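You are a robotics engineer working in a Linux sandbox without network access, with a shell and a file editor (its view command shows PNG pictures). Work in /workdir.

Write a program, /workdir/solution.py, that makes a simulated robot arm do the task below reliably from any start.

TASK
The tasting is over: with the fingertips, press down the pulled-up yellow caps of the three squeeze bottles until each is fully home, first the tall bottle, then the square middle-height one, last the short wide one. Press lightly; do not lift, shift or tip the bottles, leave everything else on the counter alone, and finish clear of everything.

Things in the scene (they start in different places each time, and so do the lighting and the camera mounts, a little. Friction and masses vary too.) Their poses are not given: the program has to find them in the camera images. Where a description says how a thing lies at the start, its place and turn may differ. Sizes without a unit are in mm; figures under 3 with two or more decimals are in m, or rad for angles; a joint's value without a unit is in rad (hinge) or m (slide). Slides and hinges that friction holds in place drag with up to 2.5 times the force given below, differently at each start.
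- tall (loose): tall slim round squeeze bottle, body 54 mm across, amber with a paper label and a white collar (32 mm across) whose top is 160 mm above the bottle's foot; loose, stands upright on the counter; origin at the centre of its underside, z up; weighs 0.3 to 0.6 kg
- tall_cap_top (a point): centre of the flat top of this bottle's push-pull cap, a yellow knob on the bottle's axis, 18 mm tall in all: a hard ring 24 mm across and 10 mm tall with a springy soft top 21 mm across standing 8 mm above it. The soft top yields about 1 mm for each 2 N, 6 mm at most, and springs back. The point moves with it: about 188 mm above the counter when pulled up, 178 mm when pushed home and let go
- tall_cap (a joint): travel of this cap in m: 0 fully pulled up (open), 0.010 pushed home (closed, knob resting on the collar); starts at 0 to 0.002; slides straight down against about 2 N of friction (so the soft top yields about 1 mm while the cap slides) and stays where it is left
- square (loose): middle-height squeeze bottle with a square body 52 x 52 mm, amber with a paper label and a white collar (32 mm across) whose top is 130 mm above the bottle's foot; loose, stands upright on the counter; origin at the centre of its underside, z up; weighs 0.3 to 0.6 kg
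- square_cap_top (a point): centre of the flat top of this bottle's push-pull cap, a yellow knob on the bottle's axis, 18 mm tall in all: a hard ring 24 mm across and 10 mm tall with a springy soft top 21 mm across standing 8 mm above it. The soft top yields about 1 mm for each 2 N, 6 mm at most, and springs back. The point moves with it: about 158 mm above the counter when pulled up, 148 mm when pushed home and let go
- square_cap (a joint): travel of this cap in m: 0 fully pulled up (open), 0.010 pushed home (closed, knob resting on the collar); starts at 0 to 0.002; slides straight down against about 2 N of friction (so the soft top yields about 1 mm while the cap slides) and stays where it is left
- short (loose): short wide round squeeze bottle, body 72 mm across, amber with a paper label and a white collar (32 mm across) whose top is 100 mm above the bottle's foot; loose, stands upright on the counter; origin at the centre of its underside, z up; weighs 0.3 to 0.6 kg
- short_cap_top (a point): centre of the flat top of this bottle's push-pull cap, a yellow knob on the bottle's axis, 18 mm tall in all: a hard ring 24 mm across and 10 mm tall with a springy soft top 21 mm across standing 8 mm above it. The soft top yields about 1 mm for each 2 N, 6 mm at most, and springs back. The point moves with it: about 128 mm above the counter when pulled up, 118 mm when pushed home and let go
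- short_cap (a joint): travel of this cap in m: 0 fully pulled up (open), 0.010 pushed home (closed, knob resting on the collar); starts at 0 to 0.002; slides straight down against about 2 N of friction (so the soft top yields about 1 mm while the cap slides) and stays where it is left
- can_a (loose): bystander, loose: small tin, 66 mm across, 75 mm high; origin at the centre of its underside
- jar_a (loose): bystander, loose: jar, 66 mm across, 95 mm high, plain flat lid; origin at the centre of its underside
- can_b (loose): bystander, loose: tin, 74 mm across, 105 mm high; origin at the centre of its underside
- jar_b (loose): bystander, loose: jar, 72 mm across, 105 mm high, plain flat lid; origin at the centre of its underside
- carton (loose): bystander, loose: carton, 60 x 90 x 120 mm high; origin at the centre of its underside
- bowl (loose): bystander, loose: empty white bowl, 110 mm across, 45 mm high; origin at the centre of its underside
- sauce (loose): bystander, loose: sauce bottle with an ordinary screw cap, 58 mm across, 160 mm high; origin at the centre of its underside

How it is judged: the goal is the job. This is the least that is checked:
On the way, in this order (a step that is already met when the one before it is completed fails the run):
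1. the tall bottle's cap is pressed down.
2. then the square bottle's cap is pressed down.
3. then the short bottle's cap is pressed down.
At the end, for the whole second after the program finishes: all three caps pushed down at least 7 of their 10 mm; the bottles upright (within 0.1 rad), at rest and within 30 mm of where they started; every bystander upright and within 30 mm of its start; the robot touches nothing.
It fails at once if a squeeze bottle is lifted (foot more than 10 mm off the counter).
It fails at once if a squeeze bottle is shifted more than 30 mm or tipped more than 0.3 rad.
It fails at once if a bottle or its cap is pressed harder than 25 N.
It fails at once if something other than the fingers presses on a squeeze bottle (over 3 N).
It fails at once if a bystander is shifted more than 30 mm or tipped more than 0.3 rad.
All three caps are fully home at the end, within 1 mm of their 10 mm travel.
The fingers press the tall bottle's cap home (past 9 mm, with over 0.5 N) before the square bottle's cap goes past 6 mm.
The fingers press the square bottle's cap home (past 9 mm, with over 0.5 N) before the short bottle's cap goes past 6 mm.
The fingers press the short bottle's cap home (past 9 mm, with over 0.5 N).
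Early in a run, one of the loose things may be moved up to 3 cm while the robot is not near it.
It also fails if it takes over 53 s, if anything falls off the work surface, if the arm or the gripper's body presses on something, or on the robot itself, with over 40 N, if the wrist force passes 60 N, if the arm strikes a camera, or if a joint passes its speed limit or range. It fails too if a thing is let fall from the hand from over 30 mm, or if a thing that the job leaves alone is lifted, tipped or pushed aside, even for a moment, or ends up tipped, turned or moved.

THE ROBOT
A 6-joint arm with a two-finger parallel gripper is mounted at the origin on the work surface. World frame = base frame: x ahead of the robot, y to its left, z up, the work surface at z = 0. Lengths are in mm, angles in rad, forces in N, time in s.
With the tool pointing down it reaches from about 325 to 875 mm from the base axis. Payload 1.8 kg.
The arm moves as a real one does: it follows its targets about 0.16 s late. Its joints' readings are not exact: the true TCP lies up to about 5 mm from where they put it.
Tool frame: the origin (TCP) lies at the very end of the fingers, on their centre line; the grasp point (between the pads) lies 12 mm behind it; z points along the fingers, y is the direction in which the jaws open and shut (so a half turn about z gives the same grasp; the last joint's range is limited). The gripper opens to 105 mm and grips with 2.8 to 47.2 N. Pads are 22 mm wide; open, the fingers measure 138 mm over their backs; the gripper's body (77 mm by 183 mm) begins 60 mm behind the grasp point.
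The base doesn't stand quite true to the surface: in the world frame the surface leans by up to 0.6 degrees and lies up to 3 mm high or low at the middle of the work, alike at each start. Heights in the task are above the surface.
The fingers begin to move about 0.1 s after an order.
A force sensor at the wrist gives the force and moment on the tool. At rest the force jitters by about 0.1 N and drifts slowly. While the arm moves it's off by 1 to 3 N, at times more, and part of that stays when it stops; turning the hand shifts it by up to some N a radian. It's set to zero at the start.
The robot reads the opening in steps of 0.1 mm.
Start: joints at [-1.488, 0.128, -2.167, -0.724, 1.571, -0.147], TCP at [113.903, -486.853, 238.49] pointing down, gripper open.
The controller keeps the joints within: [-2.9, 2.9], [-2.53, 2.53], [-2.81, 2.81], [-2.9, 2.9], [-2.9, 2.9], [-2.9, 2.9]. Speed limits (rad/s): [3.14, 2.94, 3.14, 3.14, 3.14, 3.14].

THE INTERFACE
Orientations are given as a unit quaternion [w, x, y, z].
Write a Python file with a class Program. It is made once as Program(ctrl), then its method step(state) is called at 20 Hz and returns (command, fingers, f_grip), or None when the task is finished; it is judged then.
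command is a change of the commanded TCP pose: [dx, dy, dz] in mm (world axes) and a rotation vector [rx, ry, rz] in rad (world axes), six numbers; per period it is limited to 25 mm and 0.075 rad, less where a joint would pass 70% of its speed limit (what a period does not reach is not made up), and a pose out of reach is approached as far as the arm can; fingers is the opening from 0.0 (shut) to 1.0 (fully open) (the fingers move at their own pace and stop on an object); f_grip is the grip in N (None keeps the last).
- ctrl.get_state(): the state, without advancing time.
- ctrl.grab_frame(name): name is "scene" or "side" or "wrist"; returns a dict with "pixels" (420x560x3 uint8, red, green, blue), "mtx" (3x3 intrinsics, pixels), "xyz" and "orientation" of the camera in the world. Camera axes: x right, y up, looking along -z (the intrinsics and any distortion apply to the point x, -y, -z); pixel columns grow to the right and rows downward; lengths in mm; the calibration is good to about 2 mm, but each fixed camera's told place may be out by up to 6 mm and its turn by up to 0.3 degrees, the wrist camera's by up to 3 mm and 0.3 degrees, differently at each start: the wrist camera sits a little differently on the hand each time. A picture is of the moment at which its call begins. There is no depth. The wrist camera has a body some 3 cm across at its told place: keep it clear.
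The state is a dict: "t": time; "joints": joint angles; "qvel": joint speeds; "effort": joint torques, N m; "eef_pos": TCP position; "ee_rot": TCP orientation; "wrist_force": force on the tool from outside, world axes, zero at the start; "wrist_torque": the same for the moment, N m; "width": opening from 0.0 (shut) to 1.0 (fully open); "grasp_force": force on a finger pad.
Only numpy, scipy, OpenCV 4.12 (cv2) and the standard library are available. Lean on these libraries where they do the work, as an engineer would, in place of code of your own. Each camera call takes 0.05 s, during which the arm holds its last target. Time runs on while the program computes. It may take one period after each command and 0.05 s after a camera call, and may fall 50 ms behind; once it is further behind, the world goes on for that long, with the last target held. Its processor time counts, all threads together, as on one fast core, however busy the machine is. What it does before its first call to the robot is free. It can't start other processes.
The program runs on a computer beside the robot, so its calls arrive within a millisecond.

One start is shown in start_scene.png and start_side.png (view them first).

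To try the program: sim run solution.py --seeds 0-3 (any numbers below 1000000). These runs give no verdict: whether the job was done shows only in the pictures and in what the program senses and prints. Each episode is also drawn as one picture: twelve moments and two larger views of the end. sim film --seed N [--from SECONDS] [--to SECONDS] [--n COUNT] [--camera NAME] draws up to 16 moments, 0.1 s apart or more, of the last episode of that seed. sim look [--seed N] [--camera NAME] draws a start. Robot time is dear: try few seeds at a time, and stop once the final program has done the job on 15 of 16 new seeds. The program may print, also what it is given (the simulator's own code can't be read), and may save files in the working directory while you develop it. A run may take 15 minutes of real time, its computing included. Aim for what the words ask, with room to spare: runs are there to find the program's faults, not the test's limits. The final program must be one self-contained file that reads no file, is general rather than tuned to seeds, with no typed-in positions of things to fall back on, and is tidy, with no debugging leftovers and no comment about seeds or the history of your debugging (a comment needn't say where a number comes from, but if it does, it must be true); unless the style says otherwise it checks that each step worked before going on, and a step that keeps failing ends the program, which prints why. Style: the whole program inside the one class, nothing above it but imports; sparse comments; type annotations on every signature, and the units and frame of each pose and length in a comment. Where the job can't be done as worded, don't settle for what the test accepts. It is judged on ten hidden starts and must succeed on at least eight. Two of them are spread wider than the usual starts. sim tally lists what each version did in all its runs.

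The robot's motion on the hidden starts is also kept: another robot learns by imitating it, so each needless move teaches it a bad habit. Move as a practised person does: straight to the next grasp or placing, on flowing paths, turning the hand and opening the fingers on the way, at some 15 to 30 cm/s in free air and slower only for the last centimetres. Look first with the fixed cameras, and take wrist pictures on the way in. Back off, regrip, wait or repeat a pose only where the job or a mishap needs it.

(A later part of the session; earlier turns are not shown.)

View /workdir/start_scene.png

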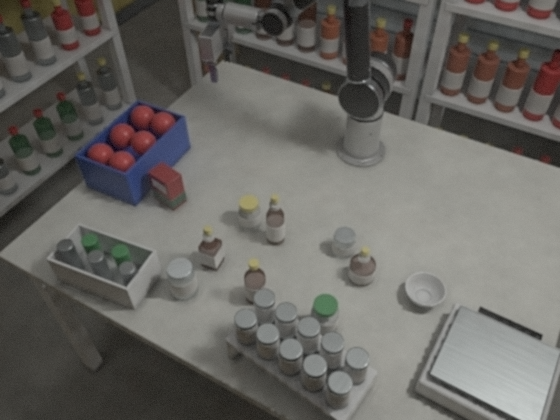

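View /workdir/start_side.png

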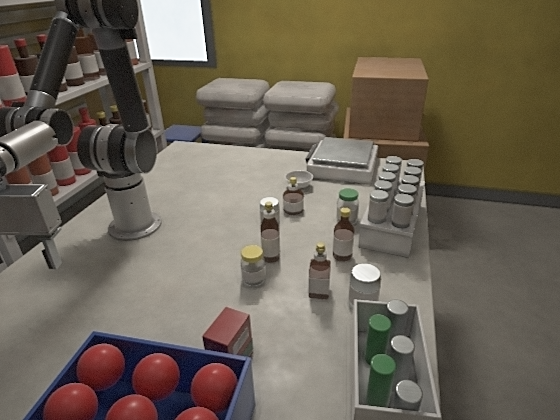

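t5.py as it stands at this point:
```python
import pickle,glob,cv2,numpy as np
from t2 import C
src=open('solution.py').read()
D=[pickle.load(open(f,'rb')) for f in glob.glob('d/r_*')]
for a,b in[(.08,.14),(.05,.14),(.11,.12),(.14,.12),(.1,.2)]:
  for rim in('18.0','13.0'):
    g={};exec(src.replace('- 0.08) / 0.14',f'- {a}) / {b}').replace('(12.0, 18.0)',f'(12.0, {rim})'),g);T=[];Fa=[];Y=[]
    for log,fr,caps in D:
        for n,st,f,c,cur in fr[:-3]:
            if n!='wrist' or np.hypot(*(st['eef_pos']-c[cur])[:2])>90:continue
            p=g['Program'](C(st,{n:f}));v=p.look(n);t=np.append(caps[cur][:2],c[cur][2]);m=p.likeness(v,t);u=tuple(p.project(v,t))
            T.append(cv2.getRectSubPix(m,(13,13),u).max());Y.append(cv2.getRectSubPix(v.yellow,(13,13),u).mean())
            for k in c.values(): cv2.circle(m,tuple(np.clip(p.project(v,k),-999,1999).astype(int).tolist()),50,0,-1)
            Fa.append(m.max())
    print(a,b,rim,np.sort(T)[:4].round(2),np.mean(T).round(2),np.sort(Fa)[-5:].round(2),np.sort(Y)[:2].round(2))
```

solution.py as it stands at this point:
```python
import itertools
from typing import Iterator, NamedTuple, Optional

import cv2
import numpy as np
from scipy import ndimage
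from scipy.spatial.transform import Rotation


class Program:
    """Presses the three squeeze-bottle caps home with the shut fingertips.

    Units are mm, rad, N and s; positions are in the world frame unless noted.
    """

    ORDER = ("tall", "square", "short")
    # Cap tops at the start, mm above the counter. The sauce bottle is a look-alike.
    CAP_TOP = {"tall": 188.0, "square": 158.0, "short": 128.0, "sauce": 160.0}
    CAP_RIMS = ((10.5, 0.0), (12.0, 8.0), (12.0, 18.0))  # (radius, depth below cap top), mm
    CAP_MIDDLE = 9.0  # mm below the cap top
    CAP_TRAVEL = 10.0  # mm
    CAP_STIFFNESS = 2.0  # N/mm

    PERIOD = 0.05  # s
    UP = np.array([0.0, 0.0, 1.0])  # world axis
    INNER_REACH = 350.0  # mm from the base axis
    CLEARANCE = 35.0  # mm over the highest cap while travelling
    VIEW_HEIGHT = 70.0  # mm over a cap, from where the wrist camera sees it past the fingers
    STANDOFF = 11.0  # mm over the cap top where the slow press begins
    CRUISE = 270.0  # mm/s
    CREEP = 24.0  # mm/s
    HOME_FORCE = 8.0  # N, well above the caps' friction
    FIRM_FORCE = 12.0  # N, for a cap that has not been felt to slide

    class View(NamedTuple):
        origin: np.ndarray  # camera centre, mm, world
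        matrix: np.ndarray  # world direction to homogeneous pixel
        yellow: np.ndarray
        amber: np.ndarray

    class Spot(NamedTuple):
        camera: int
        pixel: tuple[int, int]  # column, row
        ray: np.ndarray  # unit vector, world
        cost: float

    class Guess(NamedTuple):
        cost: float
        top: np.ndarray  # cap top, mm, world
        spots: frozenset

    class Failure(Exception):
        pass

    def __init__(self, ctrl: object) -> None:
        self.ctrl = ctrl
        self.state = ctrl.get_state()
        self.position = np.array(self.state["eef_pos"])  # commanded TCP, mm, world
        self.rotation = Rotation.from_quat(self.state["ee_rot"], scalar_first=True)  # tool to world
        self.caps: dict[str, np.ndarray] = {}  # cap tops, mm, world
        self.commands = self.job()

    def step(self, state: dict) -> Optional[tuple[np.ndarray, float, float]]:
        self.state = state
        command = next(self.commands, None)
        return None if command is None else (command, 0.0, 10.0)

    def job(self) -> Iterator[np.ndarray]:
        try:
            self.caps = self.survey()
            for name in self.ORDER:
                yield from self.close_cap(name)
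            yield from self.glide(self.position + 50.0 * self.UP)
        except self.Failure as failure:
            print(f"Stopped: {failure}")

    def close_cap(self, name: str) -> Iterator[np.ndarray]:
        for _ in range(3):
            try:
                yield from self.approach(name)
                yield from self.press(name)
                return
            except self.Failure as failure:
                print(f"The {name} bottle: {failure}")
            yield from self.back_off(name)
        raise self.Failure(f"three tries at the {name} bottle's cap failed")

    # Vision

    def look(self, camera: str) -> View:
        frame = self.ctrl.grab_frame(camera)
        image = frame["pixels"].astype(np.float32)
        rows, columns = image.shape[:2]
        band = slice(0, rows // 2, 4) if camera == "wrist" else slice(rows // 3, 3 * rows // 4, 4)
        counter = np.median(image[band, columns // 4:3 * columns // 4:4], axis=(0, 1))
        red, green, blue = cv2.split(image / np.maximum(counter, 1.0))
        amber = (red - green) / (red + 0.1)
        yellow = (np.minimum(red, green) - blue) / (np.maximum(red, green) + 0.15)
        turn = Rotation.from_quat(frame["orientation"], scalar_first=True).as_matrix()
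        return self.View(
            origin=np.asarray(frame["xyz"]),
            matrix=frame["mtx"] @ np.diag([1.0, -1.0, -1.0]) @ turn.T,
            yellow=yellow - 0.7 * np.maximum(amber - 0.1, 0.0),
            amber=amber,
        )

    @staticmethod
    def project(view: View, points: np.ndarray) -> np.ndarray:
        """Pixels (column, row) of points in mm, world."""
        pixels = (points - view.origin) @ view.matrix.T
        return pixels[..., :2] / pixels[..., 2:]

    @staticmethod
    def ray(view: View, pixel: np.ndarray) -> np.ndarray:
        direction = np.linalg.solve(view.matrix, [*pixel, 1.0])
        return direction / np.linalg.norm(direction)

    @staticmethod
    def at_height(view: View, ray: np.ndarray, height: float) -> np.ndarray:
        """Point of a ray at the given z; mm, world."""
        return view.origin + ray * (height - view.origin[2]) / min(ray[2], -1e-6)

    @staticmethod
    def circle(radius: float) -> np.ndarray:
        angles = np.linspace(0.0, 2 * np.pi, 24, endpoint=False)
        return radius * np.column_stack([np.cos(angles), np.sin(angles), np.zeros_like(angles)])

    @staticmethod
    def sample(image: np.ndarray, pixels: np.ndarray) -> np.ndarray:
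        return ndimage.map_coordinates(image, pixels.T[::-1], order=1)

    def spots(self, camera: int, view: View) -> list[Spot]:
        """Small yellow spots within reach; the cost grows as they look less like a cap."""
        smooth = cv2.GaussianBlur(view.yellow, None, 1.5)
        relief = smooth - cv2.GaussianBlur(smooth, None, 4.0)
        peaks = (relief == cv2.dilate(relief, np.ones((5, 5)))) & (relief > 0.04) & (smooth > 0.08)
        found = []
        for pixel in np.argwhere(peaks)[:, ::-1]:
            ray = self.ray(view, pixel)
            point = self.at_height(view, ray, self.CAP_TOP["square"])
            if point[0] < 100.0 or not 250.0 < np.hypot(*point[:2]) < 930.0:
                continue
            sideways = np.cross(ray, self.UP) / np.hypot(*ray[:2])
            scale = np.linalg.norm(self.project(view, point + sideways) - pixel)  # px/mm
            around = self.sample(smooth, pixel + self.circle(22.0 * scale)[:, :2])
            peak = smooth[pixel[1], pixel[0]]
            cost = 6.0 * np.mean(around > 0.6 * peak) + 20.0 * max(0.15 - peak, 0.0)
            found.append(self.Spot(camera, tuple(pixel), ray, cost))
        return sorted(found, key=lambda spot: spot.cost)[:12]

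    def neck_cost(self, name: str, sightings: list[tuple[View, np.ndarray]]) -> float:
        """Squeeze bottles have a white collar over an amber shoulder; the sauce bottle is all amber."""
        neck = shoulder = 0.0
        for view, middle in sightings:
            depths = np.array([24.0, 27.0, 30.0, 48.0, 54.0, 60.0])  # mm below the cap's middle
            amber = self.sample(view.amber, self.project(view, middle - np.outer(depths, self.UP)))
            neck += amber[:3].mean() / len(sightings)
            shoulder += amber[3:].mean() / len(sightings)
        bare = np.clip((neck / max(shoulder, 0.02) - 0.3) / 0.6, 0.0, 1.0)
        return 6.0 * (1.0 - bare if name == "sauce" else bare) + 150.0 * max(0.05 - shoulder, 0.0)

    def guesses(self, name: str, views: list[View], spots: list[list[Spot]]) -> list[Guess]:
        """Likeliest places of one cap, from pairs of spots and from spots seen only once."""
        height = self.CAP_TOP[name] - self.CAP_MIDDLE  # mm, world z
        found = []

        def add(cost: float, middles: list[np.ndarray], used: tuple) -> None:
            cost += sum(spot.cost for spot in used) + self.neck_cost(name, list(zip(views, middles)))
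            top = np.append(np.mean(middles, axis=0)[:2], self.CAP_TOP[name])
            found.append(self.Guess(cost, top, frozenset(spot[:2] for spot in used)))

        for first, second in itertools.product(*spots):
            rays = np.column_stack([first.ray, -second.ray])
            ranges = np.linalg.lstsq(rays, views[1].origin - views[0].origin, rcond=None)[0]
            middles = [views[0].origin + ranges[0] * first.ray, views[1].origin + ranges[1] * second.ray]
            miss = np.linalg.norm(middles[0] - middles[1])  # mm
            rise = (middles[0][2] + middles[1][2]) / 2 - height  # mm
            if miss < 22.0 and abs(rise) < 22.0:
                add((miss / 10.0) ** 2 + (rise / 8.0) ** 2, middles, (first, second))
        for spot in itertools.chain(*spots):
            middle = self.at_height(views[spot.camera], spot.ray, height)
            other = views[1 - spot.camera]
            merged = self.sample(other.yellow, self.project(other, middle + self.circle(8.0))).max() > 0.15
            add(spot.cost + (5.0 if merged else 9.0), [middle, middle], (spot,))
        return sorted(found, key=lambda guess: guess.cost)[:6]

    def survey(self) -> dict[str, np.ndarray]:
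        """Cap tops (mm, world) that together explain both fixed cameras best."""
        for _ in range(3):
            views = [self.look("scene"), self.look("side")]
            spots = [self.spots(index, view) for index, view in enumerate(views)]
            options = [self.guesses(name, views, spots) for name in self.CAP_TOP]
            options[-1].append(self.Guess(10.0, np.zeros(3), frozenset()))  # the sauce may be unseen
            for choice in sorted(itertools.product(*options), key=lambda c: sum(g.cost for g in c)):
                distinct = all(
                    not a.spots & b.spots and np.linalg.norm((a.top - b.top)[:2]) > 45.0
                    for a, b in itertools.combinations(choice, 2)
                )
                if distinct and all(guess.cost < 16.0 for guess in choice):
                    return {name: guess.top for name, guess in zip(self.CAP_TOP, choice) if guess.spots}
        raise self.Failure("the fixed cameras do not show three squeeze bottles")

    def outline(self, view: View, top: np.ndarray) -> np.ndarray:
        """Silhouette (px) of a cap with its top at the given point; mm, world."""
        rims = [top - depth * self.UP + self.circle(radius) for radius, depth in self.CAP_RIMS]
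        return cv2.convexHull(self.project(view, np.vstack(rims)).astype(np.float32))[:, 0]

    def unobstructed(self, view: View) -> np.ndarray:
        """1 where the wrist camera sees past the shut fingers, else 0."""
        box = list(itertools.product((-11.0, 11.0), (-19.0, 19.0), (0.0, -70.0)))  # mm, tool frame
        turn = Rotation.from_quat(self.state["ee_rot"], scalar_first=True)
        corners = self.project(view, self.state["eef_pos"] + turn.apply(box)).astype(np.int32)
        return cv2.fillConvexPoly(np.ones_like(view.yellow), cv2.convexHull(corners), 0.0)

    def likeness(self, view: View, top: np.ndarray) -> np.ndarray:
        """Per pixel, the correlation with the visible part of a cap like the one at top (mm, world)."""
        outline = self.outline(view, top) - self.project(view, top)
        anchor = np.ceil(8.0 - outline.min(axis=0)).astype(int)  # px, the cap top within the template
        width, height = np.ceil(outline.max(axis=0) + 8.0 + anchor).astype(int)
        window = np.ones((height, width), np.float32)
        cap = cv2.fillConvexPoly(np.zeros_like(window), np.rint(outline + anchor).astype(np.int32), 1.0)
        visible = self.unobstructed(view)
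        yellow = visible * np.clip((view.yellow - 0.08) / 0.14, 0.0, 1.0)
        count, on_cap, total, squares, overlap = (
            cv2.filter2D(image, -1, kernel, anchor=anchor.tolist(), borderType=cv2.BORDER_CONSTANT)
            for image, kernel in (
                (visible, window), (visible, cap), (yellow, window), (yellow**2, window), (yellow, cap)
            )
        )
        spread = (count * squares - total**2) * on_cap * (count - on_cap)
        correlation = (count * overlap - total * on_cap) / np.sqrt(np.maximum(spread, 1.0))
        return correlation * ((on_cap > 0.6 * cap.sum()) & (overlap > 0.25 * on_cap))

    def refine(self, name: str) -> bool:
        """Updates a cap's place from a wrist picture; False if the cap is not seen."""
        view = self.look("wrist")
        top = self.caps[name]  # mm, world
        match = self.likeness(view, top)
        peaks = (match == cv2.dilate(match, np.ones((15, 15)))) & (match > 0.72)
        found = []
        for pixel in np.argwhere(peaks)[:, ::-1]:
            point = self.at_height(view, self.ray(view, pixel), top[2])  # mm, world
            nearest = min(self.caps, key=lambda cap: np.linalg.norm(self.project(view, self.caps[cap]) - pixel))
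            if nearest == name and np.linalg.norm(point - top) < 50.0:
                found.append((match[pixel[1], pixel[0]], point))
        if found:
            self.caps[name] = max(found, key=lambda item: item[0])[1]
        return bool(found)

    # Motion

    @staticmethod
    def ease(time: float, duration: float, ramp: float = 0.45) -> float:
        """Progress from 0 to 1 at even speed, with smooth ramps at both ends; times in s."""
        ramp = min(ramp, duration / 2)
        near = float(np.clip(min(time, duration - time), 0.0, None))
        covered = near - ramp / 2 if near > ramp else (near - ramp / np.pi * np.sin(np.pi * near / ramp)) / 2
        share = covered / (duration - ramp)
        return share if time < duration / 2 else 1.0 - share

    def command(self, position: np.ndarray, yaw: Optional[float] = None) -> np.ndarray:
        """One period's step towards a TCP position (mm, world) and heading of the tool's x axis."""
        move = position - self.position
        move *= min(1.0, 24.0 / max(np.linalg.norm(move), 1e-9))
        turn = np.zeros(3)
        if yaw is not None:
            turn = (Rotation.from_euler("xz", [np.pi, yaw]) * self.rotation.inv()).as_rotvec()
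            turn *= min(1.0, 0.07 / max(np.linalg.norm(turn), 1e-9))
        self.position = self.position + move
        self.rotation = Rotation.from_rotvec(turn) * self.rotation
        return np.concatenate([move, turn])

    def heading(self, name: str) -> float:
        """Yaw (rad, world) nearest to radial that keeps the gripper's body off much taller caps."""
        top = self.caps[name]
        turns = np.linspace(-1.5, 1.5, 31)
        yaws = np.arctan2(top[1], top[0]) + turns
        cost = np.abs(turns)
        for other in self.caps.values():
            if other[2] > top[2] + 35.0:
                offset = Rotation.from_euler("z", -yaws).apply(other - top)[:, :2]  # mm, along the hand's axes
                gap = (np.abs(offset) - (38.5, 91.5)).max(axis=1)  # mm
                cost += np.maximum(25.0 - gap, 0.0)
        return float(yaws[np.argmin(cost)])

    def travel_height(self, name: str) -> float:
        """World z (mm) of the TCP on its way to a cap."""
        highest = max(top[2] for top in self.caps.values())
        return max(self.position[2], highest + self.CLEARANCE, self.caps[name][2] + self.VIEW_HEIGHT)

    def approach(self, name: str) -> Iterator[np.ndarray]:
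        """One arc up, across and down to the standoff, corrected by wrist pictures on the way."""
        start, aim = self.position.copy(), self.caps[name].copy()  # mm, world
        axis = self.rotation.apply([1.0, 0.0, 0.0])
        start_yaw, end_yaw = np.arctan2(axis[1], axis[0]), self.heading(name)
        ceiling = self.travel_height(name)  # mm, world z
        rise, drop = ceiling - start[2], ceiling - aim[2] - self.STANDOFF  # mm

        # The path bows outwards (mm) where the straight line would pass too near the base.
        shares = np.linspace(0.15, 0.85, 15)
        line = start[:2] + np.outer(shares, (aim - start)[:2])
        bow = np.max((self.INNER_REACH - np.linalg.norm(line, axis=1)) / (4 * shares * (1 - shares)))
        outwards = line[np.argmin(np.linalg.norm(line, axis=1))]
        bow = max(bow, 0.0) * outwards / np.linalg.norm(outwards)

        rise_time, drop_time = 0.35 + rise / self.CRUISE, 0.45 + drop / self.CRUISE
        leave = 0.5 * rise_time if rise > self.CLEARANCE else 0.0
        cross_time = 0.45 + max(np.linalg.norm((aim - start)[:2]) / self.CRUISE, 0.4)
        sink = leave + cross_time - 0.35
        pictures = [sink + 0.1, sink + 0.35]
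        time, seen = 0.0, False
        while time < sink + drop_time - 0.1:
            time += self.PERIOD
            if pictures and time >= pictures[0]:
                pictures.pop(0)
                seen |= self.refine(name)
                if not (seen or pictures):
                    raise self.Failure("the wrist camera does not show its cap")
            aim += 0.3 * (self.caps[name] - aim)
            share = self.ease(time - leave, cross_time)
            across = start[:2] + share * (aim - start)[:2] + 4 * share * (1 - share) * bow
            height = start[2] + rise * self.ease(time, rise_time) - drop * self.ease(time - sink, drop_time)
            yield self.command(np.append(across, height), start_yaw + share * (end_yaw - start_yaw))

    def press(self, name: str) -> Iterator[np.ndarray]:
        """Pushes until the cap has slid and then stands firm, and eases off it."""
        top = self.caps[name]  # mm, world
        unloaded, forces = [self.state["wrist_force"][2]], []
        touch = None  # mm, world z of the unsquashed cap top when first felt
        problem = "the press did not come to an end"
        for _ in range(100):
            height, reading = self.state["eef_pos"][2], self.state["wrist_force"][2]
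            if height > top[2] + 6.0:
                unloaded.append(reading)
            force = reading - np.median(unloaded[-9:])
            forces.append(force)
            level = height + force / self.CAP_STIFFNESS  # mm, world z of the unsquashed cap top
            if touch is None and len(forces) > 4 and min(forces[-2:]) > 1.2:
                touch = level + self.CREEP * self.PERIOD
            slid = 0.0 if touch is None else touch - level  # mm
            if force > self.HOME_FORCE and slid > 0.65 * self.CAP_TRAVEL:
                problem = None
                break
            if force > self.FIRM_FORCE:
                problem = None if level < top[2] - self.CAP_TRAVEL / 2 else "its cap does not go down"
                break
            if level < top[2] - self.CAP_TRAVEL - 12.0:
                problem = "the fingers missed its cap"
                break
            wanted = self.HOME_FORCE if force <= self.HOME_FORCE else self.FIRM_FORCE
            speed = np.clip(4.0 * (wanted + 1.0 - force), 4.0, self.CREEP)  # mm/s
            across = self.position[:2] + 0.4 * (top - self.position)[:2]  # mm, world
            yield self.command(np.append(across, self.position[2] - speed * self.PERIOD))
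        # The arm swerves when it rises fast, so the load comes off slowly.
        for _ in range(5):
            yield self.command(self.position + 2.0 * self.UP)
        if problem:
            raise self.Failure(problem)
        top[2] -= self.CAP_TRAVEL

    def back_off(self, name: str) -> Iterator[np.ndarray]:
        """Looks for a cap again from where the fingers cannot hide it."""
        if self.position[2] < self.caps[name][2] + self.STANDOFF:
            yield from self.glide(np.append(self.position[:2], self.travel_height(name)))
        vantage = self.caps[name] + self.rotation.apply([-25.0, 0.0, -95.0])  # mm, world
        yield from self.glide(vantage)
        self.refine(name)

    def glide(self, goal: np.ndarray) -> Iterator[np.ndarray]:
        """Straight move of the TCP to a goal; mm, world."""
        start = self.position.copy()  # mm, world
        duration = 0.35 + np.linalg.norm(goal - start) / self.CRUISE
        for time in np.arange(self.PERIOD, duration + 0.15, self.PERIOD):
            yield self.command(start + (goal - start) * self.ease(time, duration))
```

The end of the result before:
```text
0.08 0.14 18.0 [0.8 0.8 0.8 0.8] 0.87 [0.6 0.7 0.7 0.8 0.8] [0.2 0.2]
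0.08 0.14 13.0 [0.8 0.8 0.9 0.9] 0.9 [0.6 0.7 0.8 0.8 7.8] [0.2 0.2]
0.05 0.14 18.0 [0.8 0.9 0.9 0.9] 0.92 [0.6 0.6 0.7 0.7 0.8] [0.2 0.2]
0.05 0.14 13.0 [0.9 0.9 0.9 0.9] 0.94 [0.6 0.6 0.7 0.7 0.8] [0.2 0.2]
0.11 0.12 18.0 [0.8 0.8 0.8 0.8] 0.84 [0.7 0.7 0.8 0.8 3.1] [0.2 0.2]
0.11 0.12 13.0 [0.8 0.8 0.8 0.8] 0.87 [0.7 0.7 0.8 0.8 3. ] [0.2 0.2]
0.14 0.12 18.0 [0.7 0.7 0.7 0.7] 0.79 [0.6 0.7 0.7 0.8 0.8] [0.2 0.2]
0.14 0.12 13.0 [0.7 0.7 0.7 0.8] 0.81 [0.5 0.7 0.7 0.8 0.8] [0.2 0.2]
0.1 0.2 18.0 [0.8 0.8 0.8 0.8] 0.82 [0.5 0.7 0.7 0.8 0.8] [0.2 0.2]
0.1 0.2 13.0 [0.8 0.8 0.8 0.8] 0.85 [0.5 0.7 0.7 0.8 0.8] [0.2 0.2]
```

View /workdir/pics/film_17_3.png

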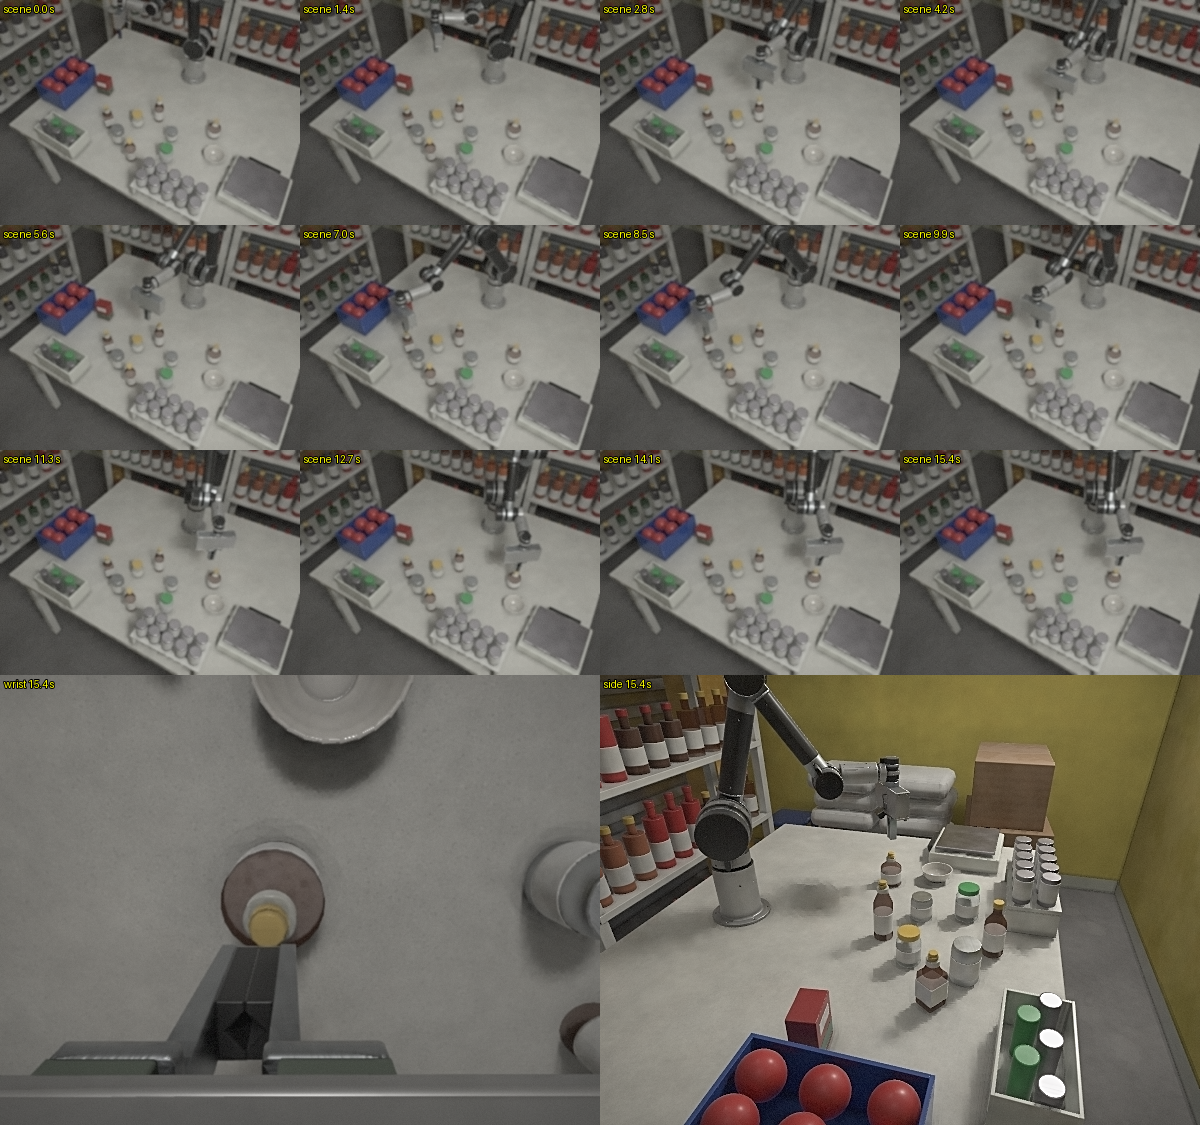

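```bash
cd /workdir; python3 - <<'E'
s=open('solution.py').read()
def rep(a,b):
    global s
    assert s.count(a)==1,a
    s=s.replace(a,b)
rep("- 0.08) / 0.14","- 0.05) / 0.14")
rep("    CAP_RIMS = ((10.5, 0.0), (12.0, 8.0), (12.0, 18.0))  # (radius, depth below cap top), mm","    CAP_RIMS = ((10.5, 0.0), (12.0, 8.0), (12.0, 14.0))  # well-lit part: (radius, depth below top), mm")
rep('''        spread = (count * squares - total**2) * on_cap * (count - on_cap)
''','''        spread = np.maximum(count * squares - total**2, 0.01 * count**2) * on_cap * (count - on_cap)
''')
rep('''        return correlation * ((on_cap > 0.6 * cap.sum()) & (overlap > 0.25 * on_cap))
''','''        in_view = np.clip(count / window.size, 0.0, 1.0)
        return correlation * in_view**0.25 * ((on_cap > 0.6 * cap.sum()) & (overlap > 0.25 * on_cap))
''')
open('solution.py','w').write(s)
E
sed -i 's/^for a,b in.*/np.set_printoptions(precision=2)\nfor a,b in[(0,0)]:/; s/for rim in(.*/for rim in("x",):/' t5.py; python3 t5.py
cat solution.py devtail.py > inj.py; cat >> inj.py <<'E'
_B2=Program
class Program(_B2):
    def survey(s):
        c=super().survey(); s.once=True
        for n,a in zip(s.ORDER,(0,0,2.0)):
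            u=c[n]*[1,1,0]; c[n]+=Rotation.from_euler('z',a).apply(u/np.linalg.norm(u))*32
        return c
    def approach(s,name):
        yield from super().approach(name)
        if name=='short' and s.once:
            s.once=False; s.caps[name][1]+=42
            yield from s.glide(s.position+[0,42,0])
E
sim run inj.py --seeds 5-6; python3 t4.py 2
```

```text
0 0 x [0.86 0.88 0.88 0.9 ] 0.93 [0.6  0.62 0.62 0.65 0.71] [0.23 0.24]
seed 5: ran (18.85 s)
  peaks (forces smoothed over 0.04 s; joint_speed as a share of its limit): {'wrist_N': 10.87, 'joint_speed': 0.21}
  printed:
     ref tall 2.05 True [-26.1   9.1] rel [-41. -39.  77.]
     ref tall 2.35 True [-0.2  0.9] rel [ 11. -12.  70.]
    press tall None 4.3 at [ 442. -155.  178.] rel [ 0.6 -0.5 -5.4]
     ref square 6.25 True [-24.6  -7.3] rel [-32. -53.  69.]
     ref square 6.55 True [-1.2 -0.2] rel [ 6. -4. 62.]
    press square None 8.45 at [620. 195. 148.] rel [ 0.8 -0.2 -2.9]
     ref short 9.3 True [ 21.1 -22.7] rel [12. 38. 83.]
     ref short 9.6 True [ 0.8 -1.1] rel [-8. 18. 85.]
    The short bottle: the fingers missed its cap
     ref short 13.9 True [ -0.5 -41. ] rel [-22.  -3.  99.]
     ref short 14.55 True [ 0.2 -1.1] rel [-11.  15.  96.]
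     ref short 14.8 True [0.5 0. ] rel [-4.  3. 89.]
    press short None 16.75 at [617. 104. 118.] rel [ 0.8 -0.7 -3.3]
    key 1369176
seed 6: ran (19.4 s)
  peaks (forces smoothed over 0.04 s; joint_speed as a share of its limit): {'wrist_N': 11.11, 'joint_speed': 0.27}
  printed:
     ref tall 2.45 True [-33.9   5.8] rel [-47. -26.  78.]
     ref tall 2.75 False [0. 0.] rel [14. -8. 68.]
    press tall None 4.7 at [ 599. -212.  178.] rel [ 1.8 -0.2 -6.2]
     ref square 6.75 True [-32.4 -13.1] rel [  1. -58.  73.]
     ref square 7.05 False [0. 0.] rel [19. -1. 63.]
    press square None 8.85 at [548. 207. 148.] rel [ 0.8 -0.3 -2.7]
     ref short 9.85 True [ 11.2 -29.1] rel [ 8. 63. 83.]
     ref short 10.15 True [-1.  -0.7] rel [-4. 28. 83.]
    The short bottle: the fingers missed its cap
     ref short 14.45 True [  0.1 -41.2] rel [-22.  -0.  99.]
     ref short 15.1 True [ 0.2 -0.6] rel [-13.  17.  95.]
     ref short 15.35 True [-0.2 -0.1] rel [-4.  3. 89.]
    press short None 17.3 at [538.  28. 118.] rel [ 1.  -0.9 -4.3]
    key 1364536
seed 5 drawn, picture: /workdir/pics/film_19_5.png
seed 6 drawn, picture: /workdir/pics/film_19_6.png
2 run
1369176 | touch -1.3 slid 8.6 F 11.2 | touch 1.4 slid 9.0 F 10.6 | touch 0.5 slid 8.5 F 10.6 [0.87, 0.75, 0.92, 0.88, 0.94, 0.94, 0.93, 0.94, 0.94] 0.093
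1364536 | touch -1.9 slid 9.0 F 10.7 | touch 1.8 slid 9.0 F 11.1 | touch -0.1 slid 9.1 F 10.9 [0.91, 0.68, 0.92, 0.62, 0.94, 0.95, 0.95, 0.95, 0.94] 0.083
```

```bash
cd /workdir; python3 - <<'E'
s=open('solution.py').read()
def rep(a,b):
    global s
    assert s.count(a)==1,a
    s=s.replace(a,b)
rep('''        top[2] -= self.CAP_TRAVEL
''','''        top[2] -= self.CAP_TRAVEL
        print(f"The {name} bottle's cap is home: it slid {slid:.1f} mm and held {force:.1f} N.")
''')
rep("self.CAP_TOP[name])\n            found","self.CAP_TOP[name])  # mm, world\n            found")
rep('''used: tuple) -> None:
''','''used: tuple) -> None:
            """middles: the cap's middle as each camera has it; mm, world."""
''')
rep('''self.CAP_TOP["square"])
''','''self.CAP_TOP["square"])  # mm, world
''')
rep("spot.ray, height)\n","spot.ray, height)  # mm, world\n")
rep('''    def circle(radius: float) -> np.ndarray:
''','''    def circle(radius: float) -> np.ndarray:
        """Offsets in the xy plane, in the radius's unit."""
''')
rep("(aim - start)[:2])\n        bow = np.max","(aim - start)[:2])  # mm, world\n        bow = np.max")
rep("(1 - share) * bow\n","(1 - share) * bow  # mm, world\n")
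rep('''self.state["wrist_force"][2]
            if height''','''self.state["wrist_force"][2]  # mm, N; world z
            if height''')
rep('''            if height > top[2] + 6.0:
''','''            if height > top[2] + 6.0:  # the sensor is zeroed on the move, just before contact
''')
open('solution.py','w').write(s)
E
cat solution.py; sim run solution.py --seeds 100-107
```

```text
import itertools
from typing import Iterator, NamedTuple, Optional

import cv2
import numpy as np
from scipy import ndimage
from scipy.spatial.transform import Rotation


class Program:
    """Presses the three squeeze-bottle caps home with the shut fingertips.

    Units are mm, rad, N and s; positions are in the world frame unless noted.
    """

    ORDER = ("tall", "square", "short")
    # Cap tops at the start, mm above the counter. The sauce bottle is a look-alike.
    CAP_TOP = {"tall": 188.0, "square": 158.0, "short": 128.0, "sauce": 160.0}
    CAP_RIMS = ((10.5, 0.0), (12.0, 8.0), (12.0, 14.0))  # well-lit part: (radius, depth below top), mm
    CAP_MIDDLE = 9.0  # mm below the cap top
    CAP_TRAVEL = 10.0  # mm
    CAP_STIFFNESS = 2.0  # N/mm

    PERIOD = 0.05  # s
    UP = np.array([0.0, 0.0, 1.0])  # world axis
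    INNER_REACH = 350.0  # mm from the base axis
    CLEARANCE = 35.0  # mm over the highest cap while travelling
    VIEW_HEIGHT = 70.0  # mm over a cap, from where the wrist camera sees it past the fingers
    STANDOFF = 11.0  # mm over the cap top where the slow press begins
    CRUISE = 270.0  # mm/s
    CREEP = 24.0  # mm/s
    HOME_FORCE = 8.0  # N, well above the caps' friction
    FIRM_FORCE = 12.0  # N, for a cap that has not been felt to slide

    class View(NamedTuple):
        origin: np.ndarray  # camera centre, mm, world
        matrix: np.ndarray  # world direction to homogeneous pixel
        yellow: np.ndarray
        amber: np.ndarray

    class Spot(NamedTuple):
        camera: int
        pixel: tuple[int, int]  # column, row
        ray: np.ndarray  # unit vector, world
        cost: float

    class Guess(NamedTuple):
        cost: float
        top: np.ndarray  # cap top, mm, world
        spots: frozenset

    class Failure(Exception):
        pass

    def __init__(self, ctrl: object) -> None:
        self.ctrl = ctrl
        self.state = ctrl.get_state()
        self.position = np.array(self.state["eef_pos"])  # commanded TCP, mm, world
        self.rotation = Rotation.from_quat(self.state["ee_rot"], scalar_first=True)  # tool to world
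        self.caps: dict[str, np.ndarray] = {}  # cap tops, mm, world
        self.commands = self.job()

    def step(self, state: dict) -> Optional[tuple[np.ndarray, float, float]]:
        self.state = state
        command = next(self.commands, None)
        return None if command is None else (command, 0.0, 10.0)

    def job(self) -> Iterator[np.ndarray]:
        try:
            self.caps = self.survey()
            for name in self.ORDER:
                yield from self.close_cap(name)
            yield from self.glide(self.position + 50.0 * self.UP)
        except self.Failure as failure:
            print(f"Stopped: {failure}")

    def close_cap(self, name: str) -> Iterator[np.ndarray]:
        for _ in range(3):
            try:
                yield from self.approach(name)
                yield from self.press(name)
                return
            except self.Failure as failure:
                print(f"The {name} bottle: {failure}")
            yield from self.back_off(name)
        raise self.Failure(f"three tries at the {name} bottle's cap failed")

    # Vision

    def look(self, camera: str) -> View:
        frame = self.ctrl.grab_frame(camera)
        image = frame["pixels"].astype(np.float32)
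        rows, columns = image.shape[:2]
        band = slice(0, rows // 2, 4) if camera == "wrist" else slice(rows // 3, 3 * rows // 4, 4)
        counter = np.median(image[band, columns // 4:3 * columns // 4:4], axis=(0, 1))
        red, green, blue = cv2.split(image / np.maximum(counter, 1.0))
        amber = (red - green) / (red + 0.1)
        yellow = (np.minimum(red, green) - blue) / (np.maximum(red, green) + 0.15)
        turn = Rotation.from_quat(frame["orientation"], scalar_first=True).as_matrix()
        return self.View(
            origin=np.asarray(frame["xyz"]),
            matrix=frame["mtx"] @ np.diag([1.0, -1.0, -1.0]) @ turn.T,
            yellow=yellow - 0.7 * np.maximum(amber - 0.1, 0.0),
            amber=amber,
        )

    @staticmethod
    def project(view: View, points: np.ndarray) -> np.ndarray:
        """Pixels (column, row) of points in mm, world."""
        pixels = (points - view.origin) @ view.matrix.T
        return pixels[..., :2] / pixels[..., 2:]

    @staticmethod
    def ray(view: View, pixel: np.ndarray) -> np.ndarray:
        direction = np.linalg.solve(view.matrix, [*pixel, 1.0])
        return direction / np.linalg.norm(direction)

    @staticmethod
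    def at_height(view: View, ray: np.ndarray, height: float) -> np.ndarray:
        """Point of a ray at the given z; mm, world."""
        return view.origin + ray * (height - view.origin[2]) / min(ray[2], -1e-6)

    @staticmethod
    def circle(radius: float) -> np.ndarray:
        """Offsets in the xy plane, in the radius's unit."""
        angles = np.linspace(0.0, 2 * np.pi, 24, endpoint=False)
        return radius * np.column_stack([np.cos(angles), np.sin(angles), np.zeros_like(angles)])

    @staticmethod
    def sample(image: np.ndarray, pixels: np.ndarray) -> np.ndarray:
        return ndimage.map_coordinates(image, pixels.T[::-1], order=1)

    def spots(self, camera: int, view: View) -> list[Spot]:
        """Small yellow spots within reach; the cost grows as they look less like a cap."""
        smooth = cv2.GaussianBlur(view.yellow, None, 1.5)
        relief = smooth - cv2.GaussianBlur(smooth, None, 4.0)
        peaks = (relief == cv2.dilate(relief, np.ones((5, 5)))) & (relief > 0.04) & (smooth > 0.08)
        found = []
        for pixel in np.argwhere(peaks)[:, ::-1]:
            ray = self.ray(view, pixel)
            point = self.at_height(view, ray, self.CAP_TOP["square"])  # mm, world
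            if point[0] < 100.0 or not 250.0 < np.hypot(*point[:2]) < 930.0:
                continue
            sideways = np.cross(ray, self.UP) / np.hypot(*ray[:2])
            scale = np.linalg.norm(self.project(view, point + sideways) - pixel)  # px/mm
            around = self.sample(smooth, pixel + self.circle(22.0 * scale)[:, :2])
            peak = smooth[pixel[1], pixel[0]]
            cost = 6.0 * np.mean(around > 0.6 * peak) + 20.0 * max(0.15 - peak, 0.0)
            found.append(self.Spot(camera, tuple(pixel), ray, cost))
        return sorted(found, key=lambda spot: spot.cost)[:12]

    def neck_cost(self, name: str, sightings: list[tuple[View, np.ndarray]]) -> float:
        """Squeeze bottles have a white collar over an amber shoulder; the sauce bottle is all amber."""
        neck = shoulder = 0.0
        for view, middle in sightings:
            depths = np.array([24.0, 27.0, 30.0, 48.0, 54.0, 60.0])  # mm below the cap's middle
            amber = self.sample(view.amber, self.project(view, middle - np.outer(depths, self.UP)))
            neck += amber[:3].mean() / len(sightings)
            shoulder += amber[3:].mean() / len(sightings)
        bare = np.clip((neck / max(shoulder, 0.02) - 0.3) / 0.6, 0.0, 1.0)
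        return 6.0 * (1.0 - bare if name == "sauce" else bare) + 150.0 * max(0.05 - shoulder, 0.0)

    def guesses(self, name: str, views: list[View], spots: list[list[Spot]]) -> list[Guess]:
        """Likeliest places of one cap, from pairs of spots and from spots seen only once."""
        height = self.CAP_TOP[name] - self.CAP_MIDDLE  # mm, world z
        found = []

        def add(cost: float, middles: list[np.ndarray], used: tuple) -> None:
            """middles: the cap's middle as each camera has it; mm, world."""
            cost += sum(spot.cost for spot in used) + self.neck_cost(name, list(zip(views, middles)))
            top = np.append(np.mean(middles, axis=0)[:2], self.CAP_TOP[name])  # mm, world
            found.append(self.Guess(cost, top, frozenset(spot[:2] for spot in used)))

        for first, second in itertools.product(*spots):
            rays = np.column_stack([first.ray, -second.ray])
            ranges = np.linalg.lstsq(rays, views[1].origin - views[0].origin, rcond=None)[0]
            middles = [views[0].origin + ranges[0] * first.ray, views[1].origin + ranges[1] * second.ray]
            miss = np.linalg.norm(middles[0] - middles[1])  # mm
            rise = (middles[0][2] + middles[1][2]) / 2 - height  # mm
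            if miss < 22.0 and abs(rise) < 22.0:
                add((miss / 10.0) ** 2 + (rise / 8.0) ** 2, middles, (first, second))
        for spot in itertools.chain(*spots):
            middle = self.at_height(views[spot.camera], spot.ray, height)  # mm, world
            other = views[1 - spot.camera]
            merged = self.sample(other.yellow, self.project(other, middle + self.circle(8.0))).max() > 0.15
            add(spot.cost + (5.0 if merged else 9.0), [middle, middle], (spot,))
        return sorted(found, key=lambda guess: guess.cost)[:6]

    def survey(self) -> dict[str, np.ndarray]:
        """Cap tops (mm, world) that together explain both fixed cameras best."""
        for _ in range(3):
            views = [self.look("scene"), self.look("side")]
            spots = [self.spots(index, view) for index, view in enumerate(views)]
            options = [self.guesses(name, views, spots) for name in self.CAP_TOP]
            options[-1].append(self.Guess(10.0, np.zeros(3), frozenset()))  # the sauce may be unseen
            for choice in sorted(itertools.product(*options), key=lambda c: sum(g.cost for g in c)):
                distinct = all(
                    not a.spots & b.spots and np.linalg.norm((a.top - b.top)[:2]) > 45.0
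                    for a, b in itertools.combinations(choice, 2)
                )
                if distinct and all(guess.cost < 16.0 for guess in choice):
                    return {name: guess.top for name, guess in zip(self.CAP_TOP, choice) if guess.spots}
        raise self.Failure("the fixed cameras do not show three squeeze bottles")

    def outline(self, view: View, top: np.ndarray) -> np.ndarray:
        """Silhouette (px) of a cap with its top at the given point; mm, world."""
        rims = [top - depth * self.UP + self.circle(radius) for radius, depth in self.CAP_RIMS]
        return cv2.convexHull(self.project(view, np.vstack(rims)).astype(np.float32))[:, 0]

    def unobstructed(self, view: View) -> np.ndarray:
        """1 where the wrist camera sees past the shut fingers, else 0."""
        box = list(itertools.product((-11.0, 11.0), (-19.0, 19.0), (0.0, -70.0)))  # mm, tool frame
        turn = Rotation.from_quat(self.state["ee_rot"], scalar_first=True)
        corners = self.project(view, self.state["eef_pos"] + turn.apply(box)).astype(np.int32)
        return cv2.fillConvexPoly(np.ones_like(view.yellow), cv2.convexHull(corners), 0.0)

    def likeness(self, view: View, top: np.ndarray) -> np.ndarray:
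        """Per pixel, the correlation with the visible part of a cap like the one at top (mm, world)."""
        outline = self.outline(view, top) - self.project(view, top)
        anchor = np.ceil(8.0 - outline.min(axis=0)).astype(int)  # px, the cap top within the template
        width, height = np.ceil(outline.max(axis=0) + 8.0 + anchor).astype(int)
        window = np.ones((height, width), np.float32)
        cap = cv2.fillConvexPoly(np.zeros_like(window), np.rint(outline + anchor).astype(np.int32), 1.0)
        visible = self.unobstructed(view)
        yellow = visible * np.clip((view.yellow - 0.05) / 0.14, 0.0, 1.0)
        count, on_cap, total, squares, overlap = (
            cv2.filter2D(image, -1, kernel, anchor=anchor.tolist(), borderType=cv2.BORDER_CONSTANT)
            for image, kernel in (
                (visible, window), (visible, cap), (yellow, window), (yellow**2, window), (yellow, cap)
            )
        )
        spread = np.maximum(count * squares - total**2, 0.01 * count**2) * on_cap * (count - on_cap)
        correlation = (count * overlap - total * on_cap) / np.sqrt(np.maximum(spread, 1.0))
        in_view = np.clip(count / window.size, 0.0, 1.0)
        return correlation * in_view**0.25 * ((on_cap > 0.6 * cap.sum()) & (overlap > 0.25 * on_cap))

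    def refine(self, name: str) -> bool:
        """Updates a cap's place from a wrist picture; False if the cap is not seen."""
        view = self.look("wrist")
        top = self.caps[name]  # mm, world
        match = self.likeness(view, top)
        peaks = (match == cv2.dilate(match, np.ones((15, 15)))) & (match > 0.72)
        found = []
        for pixel in np.argwhere(peaks)[:, ::-1]:
            point = self.at_height(view, self.ray(view, pixel), top[2])  # mm, world
            nearest = min(self.caps, key=lambda cap: np.linalg.norm(self.project(view, self.caps[cap]) - pixel))
            if nearest == name and np.linalg.norm(point - top) < 50.0:
                found.append((match[pixel[1], pixel[0]], point))
        if found:
            self.caps[name] = max(found, key=lambda item: item[0])[1]
        return bool(found)

    # Motion

    @staticmethod
    def ease(time: float, duration: float, ramp: float = 0.45) -> float:
        """Progress from 0 to 1 at even speed, with smooth ramps at both ends; times in s."""
        ramp = min(ramp, duration / 2)
        near = float(np.clip(min(time, duration - time), 0.0, None))
        covered = near - ramp / 2 if near > ramp else (near - ramp / np.pi * np.sin(np.pi * near / ramp)) / 2
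        share = covered / (duration - ramp)
        return share if time < duration / 2 else 1.0 - share

    def command(self, position: np.ndarray, yaw: Optional[float] = None) -> np.ndarray:
        """One period's step towards a TCP position (mm, world) and heading of the tool's x axis."""
        move = position - self.position
        move *= min(1.0, 24.0 / max(np.linalg.norm(move), 1e-9))
        turn = np.zeros(3)
        if yaw is not None:
            turn = (Rotation.from_euler("xz", [np.pi, yaw]) * self.rotation.inv()).as_rotvec()
            turn *= min(1.0, 0.07 / max(np.linalg.norm(turn), 1e-9))
        self.position = self.position + move
        self.rotation = Rotation.from_rotvec(turn) * self.rotation
        return np.concatenate([move, turn])

    def heading(self, name: str) -> float:
        """Yaw (rad, world) nearest to radial that keeps the gripper's body off much taller caps."""
        top = self.caps[name]
        turns = np.linspace(-1.5, 1.5, 31)
        yaws = np.arctan2(top[1], top[0]) + turns
        cost = np.abs(turns)
        for other in self.caps.values():
            if other[2] > top[2] + 35.0:
                offset = Rotation.from_euler("z", -yaws).apply(other - top)[:, :2]  # mm, along the hand's axes
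                gap = (np.abs(offset) - (38.5, 91.5)).max(axis=1)  # mm
                cost += np.maximum(25.0 - gap, 0.0)
        return float(yaws[np.argmin(cost)])

    def travel_height(self, name: str) -> float:
        """World z (mm) of the TCP on its way to a cap."""
        highest = max(top[2] for top in self.caps.values())
        return max(self.position[2], highest + self.CLEARANCE, self.caps[name][2] + self.VIEW_HEIGHT)

    def approach(self, name: str) -> Iterator[np.ndarray]:
        """One arc up, across and down to the standoff, corrected by wrist pictures on the way."""
        start, aim = self.position.copy(), self.caps[name].copy()  # mm, world
        axis = self.rotation.apply([1.0, 0.0, 0.0])
        start_yaw, end_yaw = np.arctan2(axis[1], axis[0]), self.heading(name)
        ceiling = self.travel_height(name)  # mm, world z
        rise, drop = ceiling - start[2], ceiling - aim[2] - self.STANDOFF  # mm

        # The path bows outwards (mm) where the straight line would pass too near the base.
        shares = np.linspace(0.15, 0.85, 15)
        line = start[:2] + np.outer(shares, (aim - start)[:2])  # mm, world
        bow = np.max((self.INNER_REACH - np.linalg.norm(line, axis=1)) / (4 * shares * (1 - shares)))
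        outwards = line[np.argmin(np.linalg.norm(line, axis=1))]
        bow = max(bow, 0.0) * outwards / np.linalg.norm(outwards)

        rise_time, drop_time = 0.35 + rise / self.CRUISE, 0.45 + drop / self.CRUISE
        leave = 0.5 * rise_time if rise > self.CLEARANCE else 0.0
        cross_time = 0.45 + max(np.linalg.norm((aim - start)[:2]) / self.CRUISE, 0.4)
        sink = leave + cross_time - 0.35
        pictures = [sink + 0.1, sink + 0.35]
        time, seen = 0.0, False
        while time < sink + drop_time - 0.1:
            time += self.PERIOD
            if pictures and time >= pictures[0]:
                pictures.pop(0)
                seen |= self.refine(name)
                if not (seen or pictures):
                    raise self.Failure("the wrist camera does not show its cap")
            aim += 0.3 * (self.caps[name] - aim)
            share = self.ease(time - leave, cross_time)
            across = start[:2] + share * (aim - start)[:2] + 4 * share * (1 - share) * bow  # mm, world
            height = start[2] + rise * self.ease(time, rise_time) - drop * self.ease(time - sink, drop_time)
            yield self.command(np.append(across, height), start_yaw + share * (end_yaw - start_yaw))

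    def press(self, name: str) -> Iterator[np.ndarray]:
        """Pushes until the cap has slid and then stands firm, and eases off it."""
        top = self.caps[name]  # mm, world
        unloaded, forces = [self.state["wrist_force"][2]], []
        touch = None  # mm, world z of the unsquashed cap top when first felt
        problem = "the press did not come to an end"
        for _ in range(100):
            height, reading = self.state["eef_pos"][2], self.state["wrist_force"][2]  # mm, N; world z
            if height > top[2] + 6.0:  # the sensor is zeroed on the move, just before contact
                unloaded.append(reading)
            force = reading - np.median(unloaded[-9:])
            forces.append(force)
            level = height + force / self.CAP_STIFFNESS  # mm, world z of the unsquashed cap top
            if touch is None and len(forces) > 4 and min(forces[-2:]) > 1.2:
                touch = level + self.CREEP * self.PERIOD
            slid = 0.0 if touch is None else touch - level  # mm
            if force > self.HOME_FORCE and slid > 0.65 * self.CAP_TRAVEL:
                problem = None
                break
            if force > self.FIRM_FORCE:
                problem = None if level < top[2] - self.CAP_TRAVEL / 2 else "its cap does not go down"
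                break
            if level < top[2] - self.CAP_TRAVEL - 12.0:
                problem = "the fingers missed its cap"
                break
            wanted = self.HOME_FORCE if force <= self.HOME_FORCE else self.FIRM_FORCE
            speed = np.clip(4.0 * (wanted + 1.0 - force), 4.0, self.CREEP)  # mm/s
            across = self.position[:2] + 0.4 * (top - self.position)[:2]  # mm, world
            yield self.command(np.append(across, self.position[2] - speed * self.PERIOD))
        # The arm swerves when it rises fast, so the load comes off slowly.
        for _ in range(5):
            yield self.command(self.position + 2.0 * self.UP)
        if problem:
            raise self.Failure(problem)
        top[2] -= self.CAP_TRAVEL
        print(f"The {name} bottle's cap is home: it slid {slid:.1f} mm and held {force:.1f} N.")

    def back_off(self, name: str) -> Iterator[np.ndarray]:
        """Looks for a cap again from where the fingers cannot hide it."""
        if self.position[2] < self.caps[name][2] + self.STANDOFF:
            yield from self.glide(np.append(self.position[:2], self.travel_height(name)))
        vantage = self.caps[name] + self.rotation.apply([-25.0, 0.0, -95.0])  # mm, world
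        yield from self.glide(vantage)
        self.refine(name)

    def glide(self, goal: np.ndarray) -> Iterator[np.ndarray]:
        """Straight move of the TCP to a goal; mm, world."""
        start = self.position.copy()  # mm, world
        duration = 0.35 + np.linalg.norm(goal - start) / self.CRUISE
        for time in np.arange(self.PERIOD, duration + 0.15, self.PERIOD):
            yield self.command(start + (goal - start) * self.ease(time, duration))
seed 100: ran (14.45 s)
  peaks (forces smoothed over 0.04 s; joint_speed as a share of its limit): {'wrist_N': 11.72, 'joint_speed': 0.19}
  printed:
    The tall bottle's cap is home: it slid 10.8 mm and held 8.4 N.
    The square bottle's cap is home: it slid 10.0 mm and held 8.6 N.
    The short bottle's cap is home: it slid 9.0 mm and held 8.3 N.
seed 101: ran (13.85 s)
  peaks (forces smoothed over 0.04 s; joint_speed as a share of its limit): {'wrist_N': 11.45, 'joint_speed': 0.25}
  printed:
    The tall bottle's cap is home: it slid 9.3 mm and held 8.2 N.
    The square bottle's cap is home: it slid 10.3 mm and held 8.4 N.
    The short bottle's cap is home: it slid 9.7 mm and held 8.0 N.
seed 102: ran (15.9 s)
  peaks (forces smoothed over 0.04 s; joint_speed as a share of its limit): {'wrist_N': 11.03, 'joint_speed': 0.2}
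  printed:
    The tall bottle's cap is home: it slid 8.7 mm and held 8.4 N.
    The square bottle's cap is home: it slid 10.7 mm and held 9.3 N.
    The short bottle's cap is home: it slid 9.7 mm and held 8.9 N.
seed 103: ran (13.0 s)
  peaks (forces smoothed over 0.04 s; joint_speed as a share of its limit): {'wrist_N': 12.09, 'joint_speed': 0.24}
  printed:
    The tall bottle's cap is home: it slid 10.1 mm and held 8.4 N.
    The square bottle's cap is home: it slid 10.1 mm and held 8.0 N.
    The short bottle's cap is home: it slid 22.5 mm and held 9.2 N.
seed 104: ran (15.95 s)
  peaks (forces smoothed over 0.04 s; joint_speed as a share of its limit): {'wrist_N': 11.42, 'joint_speed': 0.25}
  printed:
    The tall bottle's cap is home: it slid 8.6 mm and held 8.1 N.
    The square bottle's cap is home: it slid 9.5 mm and held 8.2 N.
    The short bottle's cap is home: it slid 10.6 mm and held 9.4 N.
seed 105: ran (14.5 s)
  peaks (forces smoothed over 0.04 s; joint_speed as a share of its limit): {'wrist_N': 11.16, 'joint_speed': 0.22}
  printed:
    The tall bottle's cap is home: it slid 9.6 mm and held 9.4 N.
    The square bottle's cap is home: it slid 10.4 mm and held 8.9 N.
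    The short bottle's cap is home: it slid 8.6 mm and held 8.3 N.
seed 106: ran (14.25 s)
  peaks (forces smoothed over 0.04 s; joint_speed as a share of its limit): {'wrist_N': 10.74, 'joint_speed': 0.19}
  printed:
    The tall bottle's cap is home: it slid 9.7 mm and held 8.4 N.
    The square bottle's cap is home: it slid 10.5 mm and held 8.9 N.
    The short bottle's cap is home: it slid 10.1 mm and held 8.9 N.
seed 107: ran (13.8 s)
  peaks (forces smoothed over 0.04 s; joint_speed as a share of its limit): {'wrist_N': 10.61, 'joint_speed': 0.18}
  printed:
    The tall bottle's cap is home: it slid 9.2 mm and held 8.2 N.
    The square bottle's cap is home: it slid 8.5 mm and held 8.2 N.
    The short bottle's cap is home: it slid 17.5 mm and held 8.4 N.
seed 100 drawn, picture: /workdir/pics/film_27_100.png
seed 101 drawn, picture: /workdir/pics/film_27_101.png
seed 102 drawn, picture: /workdir/pics/film_27_102.png
seed 103 drawn, picture: /workdir/pics/film_27_103.png
seed 104 drawn, picture: /workdir/pics/film_27_104.png
seed 105 drawn, picture: /workdir/pics/film_27_105.png
seed 106 drawn, picture: /workdir/pics/film_27_106.png
seed 107 drawn, picture: /workdir/pics/film_27_107.png
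8 run
```

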